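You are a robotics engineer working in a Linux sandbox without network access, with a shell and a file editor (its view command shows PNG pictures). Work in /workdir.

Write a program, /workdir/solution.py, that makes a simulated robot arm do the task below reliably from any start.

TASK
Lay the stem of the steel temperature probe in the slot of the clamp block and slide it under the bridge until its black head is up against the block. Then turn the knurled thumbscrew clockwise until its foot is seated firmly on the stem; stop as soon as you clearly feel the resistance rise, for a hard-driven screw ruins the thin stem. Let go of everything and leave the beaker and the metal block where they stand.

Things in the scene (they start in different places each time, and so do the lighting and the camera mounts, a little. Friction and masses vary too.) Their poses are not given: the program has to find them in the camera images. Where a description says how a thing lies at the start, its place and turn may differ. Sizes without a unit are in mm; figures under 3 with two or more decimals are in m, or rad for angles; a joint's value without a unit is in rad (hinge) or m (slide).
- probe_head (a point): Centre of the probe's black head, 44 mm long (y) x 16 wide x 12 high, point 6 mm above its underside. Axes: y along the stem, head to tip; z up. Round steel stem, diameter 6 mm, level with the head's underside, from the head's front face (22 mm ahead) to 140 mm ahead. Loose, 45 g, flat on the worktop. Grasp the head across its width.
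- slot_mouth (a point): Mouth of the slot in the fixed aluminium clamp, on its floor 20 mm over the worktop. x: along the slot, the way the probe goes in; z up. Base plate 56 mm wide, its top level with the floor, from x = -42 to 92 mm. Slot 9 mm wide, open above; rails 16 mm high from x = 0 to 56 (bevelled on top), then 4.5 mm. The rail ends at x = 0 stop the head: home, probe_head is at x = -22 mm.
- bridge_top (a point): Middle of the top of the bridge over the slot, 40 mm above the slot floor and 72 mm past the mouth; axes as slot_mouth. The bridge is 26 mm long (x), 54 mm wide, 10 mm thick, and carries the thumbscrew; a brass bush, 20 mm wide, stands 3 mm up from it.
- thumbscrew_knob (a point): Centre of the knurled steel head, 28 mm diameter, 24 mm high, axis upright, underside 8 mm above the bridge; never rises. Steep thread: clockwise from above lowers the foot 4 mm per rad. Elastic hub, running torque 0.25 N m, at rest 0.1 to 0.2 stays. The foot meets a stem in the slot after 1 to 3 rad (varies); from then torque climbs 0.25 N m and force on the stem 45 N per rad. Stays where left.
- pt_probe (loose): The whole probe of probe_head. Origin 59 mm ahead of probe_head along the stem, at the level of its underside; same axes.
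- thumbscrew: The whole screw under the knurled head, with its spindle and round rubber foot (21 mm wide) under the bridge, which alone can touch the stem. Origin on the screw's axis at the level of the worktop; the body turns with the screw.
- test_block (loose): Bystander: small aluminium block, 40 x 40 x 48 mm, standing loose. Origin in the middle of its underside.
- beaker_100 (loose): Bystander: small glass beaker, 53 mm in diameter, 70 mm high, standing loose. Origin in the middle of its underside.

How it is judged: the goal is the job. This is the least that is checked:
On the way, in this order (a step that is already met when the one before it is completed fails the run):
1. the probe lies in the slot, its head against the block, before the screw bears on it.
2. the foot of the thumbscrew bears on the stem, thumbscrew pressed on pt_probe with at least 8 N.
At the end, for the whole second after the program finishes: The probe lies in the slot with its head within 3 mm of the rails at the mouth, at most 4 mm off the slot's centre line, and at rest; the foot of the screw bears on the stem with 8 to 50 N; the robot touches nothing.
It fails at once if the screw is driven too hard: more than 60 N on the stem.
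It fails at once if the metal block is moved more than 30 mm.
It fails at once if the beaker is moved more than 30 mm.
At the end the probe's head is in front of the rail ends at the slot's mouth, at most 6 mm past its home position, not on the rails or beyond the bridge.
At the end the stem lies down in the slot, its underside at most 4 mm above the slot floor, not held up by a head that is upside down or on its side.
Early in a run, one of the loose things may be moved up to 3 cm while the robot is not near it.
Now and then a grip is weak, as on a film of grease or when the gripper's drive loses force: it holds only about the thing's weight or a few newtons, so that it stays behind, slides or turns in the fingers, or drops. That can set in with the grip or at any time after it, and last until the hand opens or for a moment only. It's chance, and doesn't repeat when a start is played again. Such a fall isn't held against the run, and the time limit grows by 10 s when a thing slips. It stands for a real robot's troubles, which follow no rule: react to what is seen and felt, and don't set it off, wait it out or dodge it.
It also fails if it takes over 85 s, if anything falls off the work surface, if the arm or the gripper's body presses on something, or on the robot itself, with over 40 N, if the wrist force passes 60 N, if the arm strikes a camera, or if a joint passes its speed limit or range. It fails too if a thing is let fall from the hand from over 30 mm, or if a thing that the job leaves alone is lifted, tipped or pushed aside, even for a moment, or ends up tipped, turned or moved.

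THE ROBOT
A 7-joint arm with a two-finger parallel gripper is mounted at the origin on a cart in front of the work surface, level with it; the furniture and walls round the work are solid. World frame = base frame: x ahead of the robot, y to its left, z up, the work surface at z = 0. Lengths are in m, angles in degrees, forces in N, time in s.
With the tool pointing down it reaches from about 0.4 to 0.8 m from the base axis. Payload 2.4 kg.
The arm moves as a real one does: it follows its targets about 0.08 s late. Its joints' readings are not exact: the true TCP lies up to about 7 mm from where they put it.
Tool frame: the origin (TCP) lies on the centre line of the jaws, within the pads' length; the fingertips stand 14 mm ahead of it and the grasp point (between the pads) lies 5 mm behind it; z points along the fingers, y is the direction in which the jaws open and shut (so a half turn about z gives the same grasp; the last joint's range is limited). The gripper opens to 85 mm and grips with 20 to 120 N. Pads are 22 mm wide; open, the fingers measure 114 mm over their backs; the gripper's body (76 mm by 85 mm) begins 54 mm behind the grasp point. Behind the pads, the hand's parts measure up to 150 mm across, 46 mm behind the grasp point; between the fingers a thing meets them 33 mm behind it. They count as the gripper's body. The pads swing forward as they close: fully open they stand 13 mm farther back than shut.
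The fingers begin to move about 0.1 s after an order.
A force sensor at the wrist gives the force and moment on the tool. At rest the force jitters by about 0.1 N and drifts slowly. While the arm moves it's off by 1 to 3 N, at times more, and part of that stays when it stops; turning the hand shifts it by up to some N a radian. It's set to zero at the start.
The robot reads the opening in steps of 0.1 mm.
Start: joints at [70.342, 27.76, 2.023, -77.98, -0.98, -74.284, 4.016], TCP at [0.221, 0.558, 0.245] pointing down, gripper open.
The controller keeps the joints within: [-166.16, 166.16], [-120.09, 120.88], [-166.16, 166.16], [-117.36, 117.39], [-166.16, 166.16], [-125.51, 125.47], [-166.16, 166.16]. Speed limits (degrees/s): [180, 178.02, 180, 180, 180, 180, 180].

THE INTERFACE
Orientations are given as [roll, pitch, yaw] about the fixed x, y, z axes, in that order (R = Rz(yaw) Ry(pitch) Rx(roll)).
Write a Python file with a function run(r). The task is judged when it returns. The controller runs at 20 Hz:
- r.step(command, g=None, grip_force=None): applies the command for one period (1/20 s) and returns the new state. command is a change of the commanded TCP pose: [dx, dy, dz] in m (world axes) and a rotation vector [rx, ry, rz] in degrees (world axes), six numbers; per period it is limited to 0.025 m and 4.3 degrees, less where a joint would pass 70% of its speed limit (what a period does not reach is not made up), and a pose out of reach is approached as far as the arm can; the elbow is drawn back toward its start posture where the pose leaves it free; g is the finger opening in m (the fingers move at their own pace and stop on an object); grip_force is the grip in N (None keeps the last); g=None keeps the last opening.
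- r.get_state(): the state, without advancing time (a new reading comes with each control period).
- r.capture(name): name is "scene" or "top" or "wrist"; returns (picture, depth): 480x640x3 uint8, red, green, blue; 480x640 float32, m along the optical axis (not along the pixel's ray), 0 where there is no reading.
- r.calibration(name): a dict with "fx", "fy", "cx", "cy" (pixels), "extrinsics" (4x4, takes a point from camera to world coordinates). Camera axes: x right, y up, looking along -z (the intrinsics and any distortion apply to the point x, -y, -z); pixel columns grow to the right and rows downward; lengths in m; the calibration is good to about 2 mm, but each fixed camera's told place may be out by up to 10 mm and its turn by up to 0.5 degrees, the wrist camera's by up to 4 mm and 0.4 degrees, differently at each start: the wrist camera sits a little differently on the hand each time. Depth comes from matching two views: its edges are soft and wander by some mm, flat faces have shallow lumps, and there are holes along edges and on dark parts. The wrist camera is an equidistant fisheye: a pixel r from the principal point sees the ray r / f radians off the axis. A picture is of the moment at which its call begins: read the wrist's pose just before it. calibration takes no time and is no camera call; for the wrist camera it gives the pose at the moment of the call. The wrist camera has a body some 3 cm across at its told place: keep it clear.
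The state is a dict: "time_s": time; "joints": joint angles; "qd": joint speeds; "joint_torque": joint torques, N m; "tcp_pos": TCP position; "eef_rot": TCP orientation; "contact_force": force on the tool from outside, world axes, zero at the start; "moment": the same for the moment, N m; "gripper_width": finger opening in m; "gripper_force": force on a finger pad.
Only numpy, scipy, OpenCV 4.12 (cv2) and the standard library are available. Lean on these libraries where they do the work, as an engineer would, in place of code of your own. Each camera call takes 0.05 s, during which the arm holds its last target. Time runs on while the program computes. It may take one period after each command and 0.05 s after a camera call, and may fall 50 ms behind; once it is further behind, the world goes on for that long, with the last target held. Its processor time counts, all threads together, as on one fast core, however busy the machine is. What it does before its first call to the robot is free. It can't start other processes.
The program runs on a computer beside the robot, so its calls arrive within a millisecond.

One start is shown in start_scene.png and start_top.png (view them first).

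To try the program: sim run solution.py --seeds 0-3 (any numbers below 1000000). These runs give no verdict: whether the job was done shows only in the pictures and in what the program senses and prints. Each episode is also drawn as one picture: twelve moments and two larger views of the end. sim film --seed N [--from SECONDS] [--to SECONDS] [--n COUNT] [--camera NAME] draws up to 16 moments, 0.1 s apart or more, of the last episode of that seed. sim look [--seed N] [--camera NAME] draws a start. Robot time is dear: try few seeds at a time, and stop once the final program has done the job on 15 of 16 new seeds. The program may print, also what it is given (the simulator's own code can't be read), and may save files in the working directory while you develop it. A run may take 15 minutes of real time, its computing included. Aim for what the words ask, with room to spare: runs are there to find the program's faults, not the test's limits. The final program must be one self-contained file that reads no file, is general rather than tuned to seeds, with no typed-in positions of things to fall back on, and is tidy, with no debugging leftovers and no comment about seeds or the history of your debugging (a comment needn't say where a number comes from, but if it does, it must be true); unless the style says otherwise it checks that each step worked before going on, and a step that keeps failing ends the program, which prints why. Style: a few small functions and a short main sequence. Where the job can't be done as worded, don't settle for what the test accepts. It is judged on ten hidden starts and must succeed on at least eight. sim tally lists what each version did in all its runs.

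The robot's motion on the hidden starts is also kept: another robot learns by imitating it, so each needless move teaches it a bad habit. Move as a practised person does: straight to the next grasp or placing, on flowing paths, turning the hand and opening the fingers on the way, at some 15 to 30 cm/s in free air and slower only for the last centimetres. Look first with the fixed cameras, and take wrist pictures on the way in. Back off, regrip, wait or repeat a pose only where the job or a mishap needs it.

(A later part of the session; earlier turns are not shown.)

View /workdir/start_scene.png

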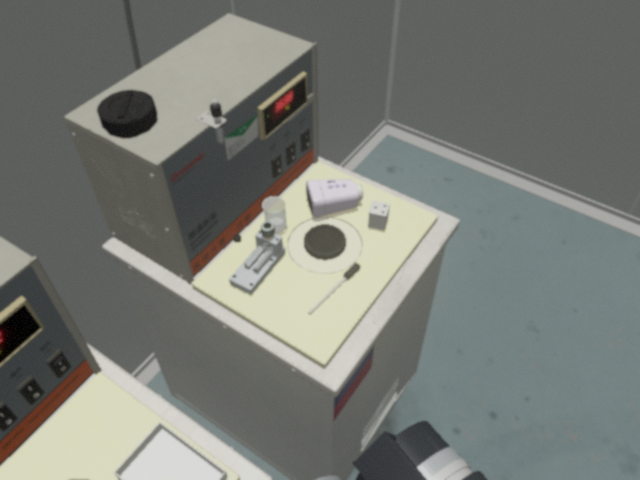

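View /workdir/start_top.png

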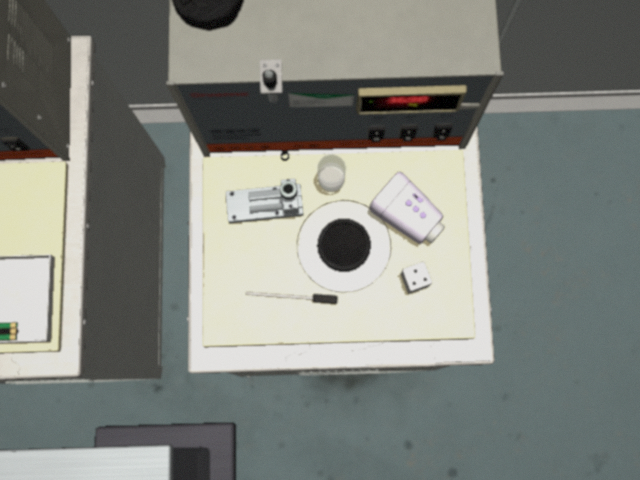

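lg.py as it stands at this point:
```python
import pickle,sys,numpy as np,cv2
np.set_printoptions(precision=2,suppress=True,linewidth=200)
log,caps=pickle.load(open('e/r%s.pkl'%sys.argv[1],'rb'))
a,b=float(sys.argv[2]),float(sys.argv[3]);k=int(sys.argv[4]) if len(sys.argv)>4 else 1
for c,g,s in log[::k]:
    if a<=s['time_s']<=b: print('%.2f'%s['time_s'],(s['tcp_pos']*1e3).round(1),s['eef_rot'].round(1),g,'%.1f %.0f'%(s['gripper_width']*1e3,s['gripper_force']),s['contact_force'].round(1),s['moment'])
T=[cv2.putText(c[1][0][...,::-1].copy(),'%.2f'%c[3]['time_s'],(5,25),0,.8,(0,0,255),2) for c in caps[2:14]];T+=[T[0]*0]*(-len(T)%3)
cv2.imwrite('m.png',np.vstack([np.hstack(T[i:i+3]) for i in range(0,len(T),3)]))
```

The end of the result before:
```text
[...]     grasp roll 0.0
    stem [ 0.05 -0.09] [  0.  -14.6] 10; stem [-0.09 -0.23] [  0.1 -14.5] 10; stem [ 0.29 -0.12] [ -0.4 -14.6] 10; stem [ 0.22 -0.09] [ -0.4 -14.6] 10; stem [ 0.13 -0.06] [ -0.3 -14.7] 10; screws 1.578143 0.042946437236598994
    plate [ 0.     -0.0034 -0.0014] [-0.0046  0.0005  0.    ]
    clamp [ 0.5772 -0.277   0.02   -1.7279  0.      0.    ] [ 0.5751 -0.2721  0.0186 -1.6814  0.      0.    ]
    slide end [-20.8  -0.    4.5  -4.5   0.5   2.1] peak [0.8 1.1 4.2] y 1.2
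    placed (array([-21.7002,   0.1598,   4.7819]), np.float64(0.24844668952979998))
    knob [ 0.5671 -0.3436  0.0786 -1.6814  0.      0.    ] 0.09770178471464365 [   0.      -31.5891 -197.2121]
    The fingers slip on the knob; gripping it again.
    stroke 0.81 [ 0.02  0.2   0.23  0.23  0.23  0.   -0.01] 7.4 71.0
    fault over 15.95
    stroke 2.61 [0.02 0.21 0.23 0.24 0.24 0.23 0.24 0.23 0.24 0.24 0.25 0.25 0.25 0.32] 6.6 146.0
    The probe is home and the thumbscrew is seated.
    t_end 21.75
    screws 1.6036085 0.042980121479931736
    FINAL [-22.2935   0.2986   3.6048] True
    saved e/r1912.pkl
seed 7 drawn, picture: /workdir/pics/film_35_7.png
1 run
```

```bash
cd /workdir; python3 lg.py 1852 5.5 8 2; cp m.png m1.png; python3 lg.py 1893 6.9 22 5; cp m.png m3.png; python3 lg.py 1871 6.9 11 3
```

View /workdir/m1.png

View /workdir/m.png

View /workdir/m3.png

```text
5.50 [ 404.8 -359.6   27.2] [-179.9   -0.1   50.2] 0.034 34.0 0 [-0.1 -0.  -0.2] [-0.    0.   -0.01]
5.60 [ 404.8 -359.9   21.7] [-179.9   -0.2   50.1] 0.034 34.0 0 [ 0.  -0.1 -0.7] [-0.01 -0.01 -0.  ]
5.70 [ 404.8 -360.5   19. ] [180.   -0.1  50.1] 0.034 34.0 0 [ 0.2 -0.3 -0.4] [ 0.   -0.02  0.01]
5.80 [ 404.7 -360.7   17.9] [180.   -0.1  50.2] 0.0 34.0 0 [-0.1 -0.1 -0. ] [ 0.01 -0.    0.01]
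5.90 [ 404.6 -360.8   17.5] [180.   -0.1  50.2] 0.0 20.7 0 [-0.  -0.1  0. ] [-0.   -0.02 -0.  ]
6.00 [ 404.7 -360.9   17.6] [180.   -0.1  50.2] 0.0 13.2 51 [-0.7  0.8  5.3] [ 0.2   0.16 -0.01]
6.10 [ 404.7 -360.9   17.6] [180.   -0.1  50.2] 0.01595 13.2 51 [-0.8  1.1  6.6] [ 0.25  0.12 -0.01]
6.20 [ 404.7 -360.9   18. ] [180.   -0.1  50.2] 0.01595 15.8 0 [ 0.3 -0.2 -0.4] [-0.03 -0.02  0.02]
6.30 [ 403.4 -359.8   23.5] [-179.8   -0.1   50.1] 0.01595 15.9 0 [-0.6 -0.4 -0.7] [ 0.   -0.01  0.02]
6.40 [ 404.1 -358.3   37.3] [-179.7   -0.1   49.2] 0.01595 15.9 0 [ 0.1 -0.4 -0.6] [-0.    0.03 -0.01]
6.55 [ 411.1 -355.6   57.5] [179.7  -0.1  45.4] 0.01595 15.9 0 [-0.3 -1.   0.4] [-0.06  0.01  0.02]
6.65 [ 415.4 -349.5   62.6] [179.9  -0.1  41.2] 0.01595 15.9 0 [0.4 0.1 0.7] [ 0.02 -0.    0.  ]
6.75 [ 419.9 -345.7   65.7] [179.9  -0.1  39.1] 0.01595 15.9 0 [0.9 0.3 0.4] [ 0.05 -0.08  0.01]
6.85 [ 417.9 -348.4   64.4] [179.9  -0.1  41.5] 0.01595 15.9 0 [ 0.7 -0.7  0.5] [ 0.03 -0.03  0.  ]
6.95 [ 412.3 -353.3   60. ] [179.9  -0.1  46. ] 0.01595 15.9 0 [-0.6 -0.2 -0.2] [-0.01  0.01 -0.01]
7.05 [ 408.8 -356.7   56.4] [179.9  -0.1  48.9] 0.01595 15.9 0 [-0.8  0.   0.5] [-0.01  0.02 -0.  ]
7.15 [ 407.7 -358.6   52. ] [179.8  -0.1  49.8] 0.01595 15.9 0 [-0.3 -0.4  0.5] [0.01 0.   0.01]
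7.25 [ 406.7 -359.2   45.7] [179.9  -0.1  50. ] 0.01595 15.9 0 [-0.1 -0.3  0.2] [0.   0.01 0.  ]
7.35 [ 405.9 -359.5   39.2] [180.   -0.1  50. ] 0.01595 15.9 0 [ 0.5  0.3 -0.1] [ 0.01 -0.02 -0.01]
7.45 [ 405.4 -359.9   33.3] [180.   -0.1  50.1] 0.01595 15.9 0 [-0.  -0.3 -0.1] [-0.02 -0.01 -0.02]
7.55 [ 405.  -360.3   27.6] [180.   -0.1  50.1] 0.01595 15.9 0 [-0.1 -0.4  0.1] [-0.    0.   -0.01]
7.65 [ 404.7 -360.5   24.1] [-179.9   -0.1   50.1] 0.01595 16.0 25 [-2.   8.9 49.9] [ 1.95  0.75 -0.08]
7.10 [ 458.6 -305.3   76. ] [179.9  -0.2   7.6] 0.0 13.2 51 [-0.5 -0.2 -0.2] [-0.01 -0.01 -0.  ]
7.40 [ 480.6 -281.8   84.4] [180.   -0.1 -10.8] 0.0 13.2 51 [-0.1 -0.9 -1.5] [-0.01  0.02  0.01]
7.65 [ 503.  -257.7   96.6] [-180.    -0.2  -29.1] 0.022 21.9 0 [ 0.1 -0.2 -0.9] [ 0.   -0.   -0.02]
7.95 [ 523.3 -234.6  112.9] [-180.    -0.1  -46.5] 0.0 22.0 0 [-0.6 -0.4  0.2] [ 0.01  0.   -0.02]
8.20 [ 521.5 -238.2  109.4] [-180.    -0.2  -42.9] 0.0 0.0 0 [-0.  -0.1 -0.4] [ 0.01 -0.03 -0.02]
8.45 [ 498.9 -262.2   93.4] [180.   -0.  -25.5] 0.0 0.0 0 [-0.1 -0.1 -0.4] [-0.01  0.   -0.03]
8.70 [ 477.2 -286.1   81.8] [180.   -0.1  -7.4] 0.0 0.0 0 [ 0.4 -1.1 -0.8] [-0.01 -0.   -0.  ]
8.95 [ 454.5 -309.5   74.7] [180.   -0.   10.8] 0.0 0.0 0 [ 0.2 -0.4  0.2] [-0.01  0.   -0.  ]
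9.20 [ 431.8 -333.7   71.9] [179.9  -0.1  29.1] 0.0 0.0 0 [ 0.7 -0.4 -0.7] [-0.01 -0.01  0.  ]
9.45 [ 411.8 -354.    61.2] [179.8  -0.   45.5] 0.0 0.0 0 [-1.  -0.7 -0.2] [-0.03  0.03  0.01]
9.70 [ 407.8 -358.6   48.9] [179.8  -0.1  50.1] 0.0 0.0 0 [0.2 0.1 0.1] [ 0.01 -0.01  0.01]
9.95 [ 405.1 -360.3   33.3] [180.   -0.   50.1] 0.0 0.0 0 [ 0.2 -0.5  0.3] [ 0.   -0.02  0.  ]
10.20 [ 404.5 -360.6   19.9] [-180.    -0.1   50.1] 0.0 0.0 0 [-0.2 -0.3 -0.5] [ 0.01  0.01 -0.  ]
10.45 [ 404.1 -360.4   16.5] [-180.    -0.1   50.1] 0.03 5.9 0 [ 0.  -0.2  0.1] [ 0.02 -0.    0.01]
10.70 [ 404.1 -360.5   16.9] [-180.    -0.1   50.1] 0.03 30.0 0 [-0.3  0.  -0. ] [ 0.01  0.01 -0.02]
10.95 [ 403.6 -360.1   34.2] [-179.8   -0.1   50.1] 0.03 30.0 0 [ 0.3 -0.3 -1.4] [ 0.    0.02 -0.  ]
11.20 [ 403.7 -362.7   78.8] [179.9  -0.1  50.3] 0.034 34.0 0 [-0.4  0.5  0.5] [ 0.02 -0.03  0.01]
11.45 [ 390.  -378.9  124.5] [179.9  -0.   50.2] 0.034 34.0 0 [-0.5 -0.7  0.7] [-0.02  0.01  0.01]
11.75 [ 389.2 -380.6  131.4] [179.8  -0.1  50.1] 0.034 34.0 0 [-0.2 -0.8  0.4] [-0.01 -0.01  0.01]
12.00 [ 385.1 -379.5  137.8] [-179.4   -0.1   50.3] 0.034 34.0 0 [-0.2  0.5 -1.8] [ 0.03 -0.01  0.  ]
12.25 [ 376.  -395.1  201.4] [-180.    -0.    50.2] 0.034 34.0 0 [ 0.1 -0.4  1.5] [-0.04  0.01  0.  ]
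12.55 [ 373.2 -399.2  217.6] [-179.9   -0.1   49.7] 0.034 34.0 0 [-0.7  0.4 -0.4] [ 0.05  0.03 -0.02]
12.80 [ 404.1 -427.6  217.7] [180.   -0.   39.2] 0.034 34.0 0 [-0.3 -0.3  0.6] [ 0.    0.03 -0.  ]
13.05 [ 457.5 -471.5  204.9] [-180.    -0.    22.6] 0.034 34.0 0 [-0.3 -0.8 -0.2] [-0.01 -0.01 -0.  ]
13.30 [ 504.9 -509.9  173.4] [-180.    -0.     7.4] 0.034 34.0 0 [ 0.9 -1.  -0.5] [-0.03 -0.02  0.01]
13.60 [ 533.5 -527.1  129.7] [-179.7    0.2   -0. ] 0.034 34.0 0 [-0.1 -0.5 -1.3] [-0.01  0.02  0.02]
13.85 [ 536.7 -525.6  130.5] [-179.8    0.1    0.1] 0.034 34.0 0 [ 0.5 -0.3 -2.6] [-0.01 -0.06  0.01]
14.10 [ 519.1 -526.4  192.9] [180.  -0.   0.] 0.034 34.0 0 [-0.5 -0.5  0.8] [-0.01  0.   -0.01]
14.40 [ 512.  -526.9  219.3] [179.9  -0.1   0. ] 0.034 34.0 0 [ 0.1 -1.   0.1] [-0.04  0.   -0.01]
14.65 [ 520.4 -500.6  215.3] [-179.9    0.2   -0.2] 0.034 34.0 0 [-0.8 -1.5 -0.5] [-0.05  0.01 -0.02]
14.90 [ 541.7 -433.6  216.8] [-179.9    0.1    0.1] 0.034 34.0 0 [ 0.1 -0.2  1.2] [-0.01 -0.01 -0.  ]
15.15 [ 555.  -365.8  217.5] [-179.9    0.1    0.1] 0.034 34.0 0 [ 0.2 -0.3 -0.2] [-0.01 -0.01 -0.02]
15.40 [ 560.5 -297.2  218.8] [-179.9    0.1    0.1] 0.034 34.0 0 [ 0.2 -0.1  0.1] [-0.01 -0.    0.01]
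15.65 [ 558.  -228.5  221.4] [-180.     0.1    0.1] 0.034 34.0 0 [-0.7 -1.4  0. ] [-0.04  0.   -0.01]
15.90 [ 547.1 -160.7  225.7] [-180.     0.1    0.2] 0.034 34.0 0 [ 0.  -0.2 -0. ] [-0.01  0.01 -0.01]
16.15 [527.2 -96.2 232.4] [179.9   0.1   0. ] 0.034 34.0 0 [ 0.  -0.1  0.5] [-0.01 -0.02 -0.02]
16.40 [499.2 -34.6 242.1] [180.    0.1  -0. ] 0.034 34.0 0 [-0.3 -0.8  0. ] [ 0.01  0.01 -0.  ]
16.65 [480.6   0.1 250.1] [180.   -0.1   0.2] 0.034 34.0 0 [-0.4  0.2  0.4] [0.03 0.04 0.  ]
16.95 [480.1  -4.  249.1] [-180.     0.1   -0.4] 0.034 34.0 0 [-0.4  0.8  0.1] [0.07 0.   0.01]
17.20 [486.6 -56.2 247.9] [180.   -0.   -4.8] 0.034 34.0 0 [ 0.7 -0.8  1.2] [-0.01 -0.01 -0.02]
17.45 [ 485.7 -124.8  236.4] [180.    0.1 -10.5] 0.034 34.0 0 [-0.  -1.4  0. ] [0.01 0.01 0.  ]
17.70 [ 478.4 -187.2  209.6] [180.   -0.1 -15.5] 0.034 34.0 0 [ 0.  -0.9  0.3] [-0.03 -0.    0.01]
17.95 [ 465.3 -238.7  167.4] [179.9  -0.  -19.7] 0.034 34.0 0 [ 0.8 -0.8 -0. ] [-0.04  0.01  0.01]
18.25 [ 463.4 -259.1  129.2] [179.9   0.  -21.3] 0.034 34.0 0 [ 0.1 -0.8  0.8] [ 0.01  0.03 -0.01]
18.50 [ 474.2 -258.8   98.9] [-179.9    0.1  -20.9] 0.034 34.0 0 [-0.3 -0.8  0.2] [-0.01  0.03 -0.01]
18.75 [ 486.1 -261.3   67.3] [-179.9   -0.1  -20.6] 0.034 34.0 0 [ 0.2 -1.2  0.1] [-0.01 -0.02 -0.01]
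19.00 [ 485.7 -261.5   36.2] [-180.     0.   -20.7] 0.034 34.0 0 [-0.1 -0.9 -0.6] [-0.01  0.02 -0.01]
19.25 [ 486.  -261.6   23.8] [-180.    -0.   -20.6] 0.034 34.0 0 [-0.3 -0.9  0. ] [-0.   -0.01 -0.01]
19.50 [ 486.  -261.6   22.4] [-180.    -0.   -20.6] 0.0 13.6 42 [-1.2 -0.3  6.2] [0.17 0.15 0.02]
19.75 [ 486.  -261.7   22.9] [-180.    -0.   -20.6] 0.0 13.4 50 [-0.1 -1.  -1. ] [-0.03  0.01 -0.01]
20.00 [ 484.4 -260.4   54.3] [-179.9    0.3  -20.7] 0.0 13.4 50 [-0.5 -0.9 -0.6] [-0.02  0.03 -0.  ]
20.30 [ 491.8 -258.8   89.1] [180.   -0.1 -23.7] 0.0 13.4 50 [-0.4  0.1  0.3] [ 0.04 -0.01 -0.02]
20.55 [ 503.4 -267.2   87.3] [-180.    -0.   -20.9] 0.0 13.4 50 [ 0.1 -1.2 -0.3] [-0.03 -0.03 -0.01]
20.80 [ 498.1 -266.4   75.3] [180.    0.  -20.6] 0.0 13.4 50 [ 0.1 -0.6  0. ] [-0.01  0.03 -0.01]
21.05 [ 493.2 -264.3   61.6] [180.   -0.  -20.6] 0.0 13.4 50 [-0.2 -1.2 -0.4] [-0.01  0.01 -0.02]
21.30 [ 489.3 -263.    47.4] [180.   -0.  -20.6] 0.0 13.4 50 [-0.  -0.6 -0.7] [-0.01  0.01  0.  ]
21.55 [ 487. -262.   33.] [180.   -0.  -20.6] 0.0 13.4 50 [-0.3 -0.7 -0.6] [-0.02  0.01 -0.  ]
6.94 [ 445.  -319.9   75.6] [179.9  -0.2  18.6] 0.0 13.2 51 [-0.5 -1.1  0. ] [-0.01 -0.   -0.02]
7.09 [ 458.6 -305.3   76. ] [179.9  -0.2   7.6] 0.0 13.2 51 [-0.8 -0.6 -0.7] [-0.01 -0.01 -0.  ]
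7.29 [ 471.5 -290.9   79. ] [-180.    -0.1   -3.6] 0.01595 13.2 51 [ 0.1 -1.1 -0.1] [-0.01  0.04 -0.01]
7.44 [ 485.3 -277.1   87.3] [180.   -0.2 -14.4] 0.01595 15.9 0 [-0.6 -1.1 -0.5] [-0.01  0.01 -0.01]
7.59 [ 498.8 -262.6   94.4] [-180.    -0.2  -25.4] 0.01595 15.9 0 [-0.1 -0.4  0.3] [-0.01 -0.    0.  ]
7.74 [ 511.5 -248.1  102.3] [-180.    -0.1  -36.4] 0.01595 15.9 0 [ 0.1 -0.6 -1. ] [-0.02  0.01 -0.01]
7.94 [ 523.3 -234.6  112.8] [-180.    -0.1  -46.5] 0.01595 15.9 0 [-0.5 -0.3 -0. ] [ 0.01  0.   -0.02]
8.09 [ 527.1 -232.   115.3] [-180.    -0.2  -47.9] 0.01595 15.9 0 [-0.1 -0.   0.7] [ 0.03 -0.04 -0.02]
8.24 [ 517.  -242.6  105.5] [180.   -0.1 -39.7] 0.01595 15.9 0 [-0.1 -1.  -0.1] [-0.01  0.01 -0.02]
8.39 [ 503.3 -257.3   95.7] [180.   -0.  -29.1] 0.01595 15.9 0 [-0.8 -0.3 -1.2] [-0.01  0.02  0.  ]
8.54 [ 490.2 -272.    89.3] [180.   -0.1 -18.2] 0.01595 15.9 0 [-1.1 -0.  -0.2] [ 0.    0.   -0.01]
8.69 [ 477.2 -286.1   81.8] [180.   -0.1  -7.4] 0.01595 15.9 0 [ 0.3 -0.7 -0.5] [-0.01 -0.   -0.  ]
8.84 [ 463.5 -300.    75.6] [180.   -0.    3.5] 0.01595 15.9 0 [ 0.1 -0.9 -0.3] [-0.   -0.02  0.01]
8.99 [ 450.  -314.4   74.7] [180.   -0.   14.4] 0.01595 15.9 0 [ 0.5  0.4 -0.1] [-0.    0.    0.01]
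9.14 [ 436.4 -328.9   73.3] [179.9  -0.1  25.5] 0.01595 15.9 0 [ 1.4 -0.6 -0. ] [0.01 0.01 0.  ]
9.29 [ 422.6 -343.1   67.6] [179.9  -0.1  36.3] 0.01595 15.9 0 [ 0.2 -0.5 -0.7] [-0.01  0.01  0.01]
9.44 [ 411.8 -354.    61.2] [179.8  -0.   45.5] 0.01595 15.9 0 [-0.6 -1.  -0.2] [-0.03  0.03  0.01]
9.59 [ 407.7 -358.3   54.8] [179.8  -0.1  49.5] 0.01595 15.9 0 [-0.3  0.2  0. ] [-0.    0.02 -0.01]
9.74 [ 407.2 -359.1   45.7] [179.8  -0.1  50.1] 0.01595 15.9 0 [ 0.1 -0.2 -0.1] [ 0.   -0.   -0.01]
9.89 [ 405.4 -360.1   36.2] [180.   -0.   50.1] 0.01595 15.9 0 [ 0.3 -0.2 -0. ] [-0.01  0.    0.01]
10.04 [ 404.8 -360.6   27.6] [180.   -0.1  50.1] 0.01595 15.9 0 [-0.1  0.  -0.1] [ 0. -0. -0.]
10.19 [ 404.5 -360.6   19.9] [-180.    -0.1   50.1] 0.01595 15.9 0 [-0.2 -0.2 -0.4] [ 0.01  0.01 -0.  ]
10.34 [ 404.2 -360.5   16.6] [-180.    -0.1   50.1] 0.03 15.9 0 [-0.1 -0.2 -0.1] [-0. -0. -0.]
10.49 [ 404.  -360.3   16.5] [-180.    -0.1   50.1] 0.03 28.9 0 [ 0.  -0.1  0. ] [-0.   -0.02 -0.  ]
10.64 [ 403.9 -360.3   16.9] [-180.    -0.1   50.1] 0.03 30.0 0 [ 0.1 -0.2 -0.2] [-0.02 -0.01 -0.  ]
10.79 [ 403.4 -359.9   26.8] [-179.8   -0.1   50.1] 0.03 30.0 0 [-0.4 -0.  -0.9] [-0.   -0.01 -0.  ]
10.94 [ 404.4 -360.8   52.5] [-180.    -0.    50.1] 0.034 30.0 0 [ 0.2 -0.5 -0.6] [-0.    0.02 -0.  ]
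```

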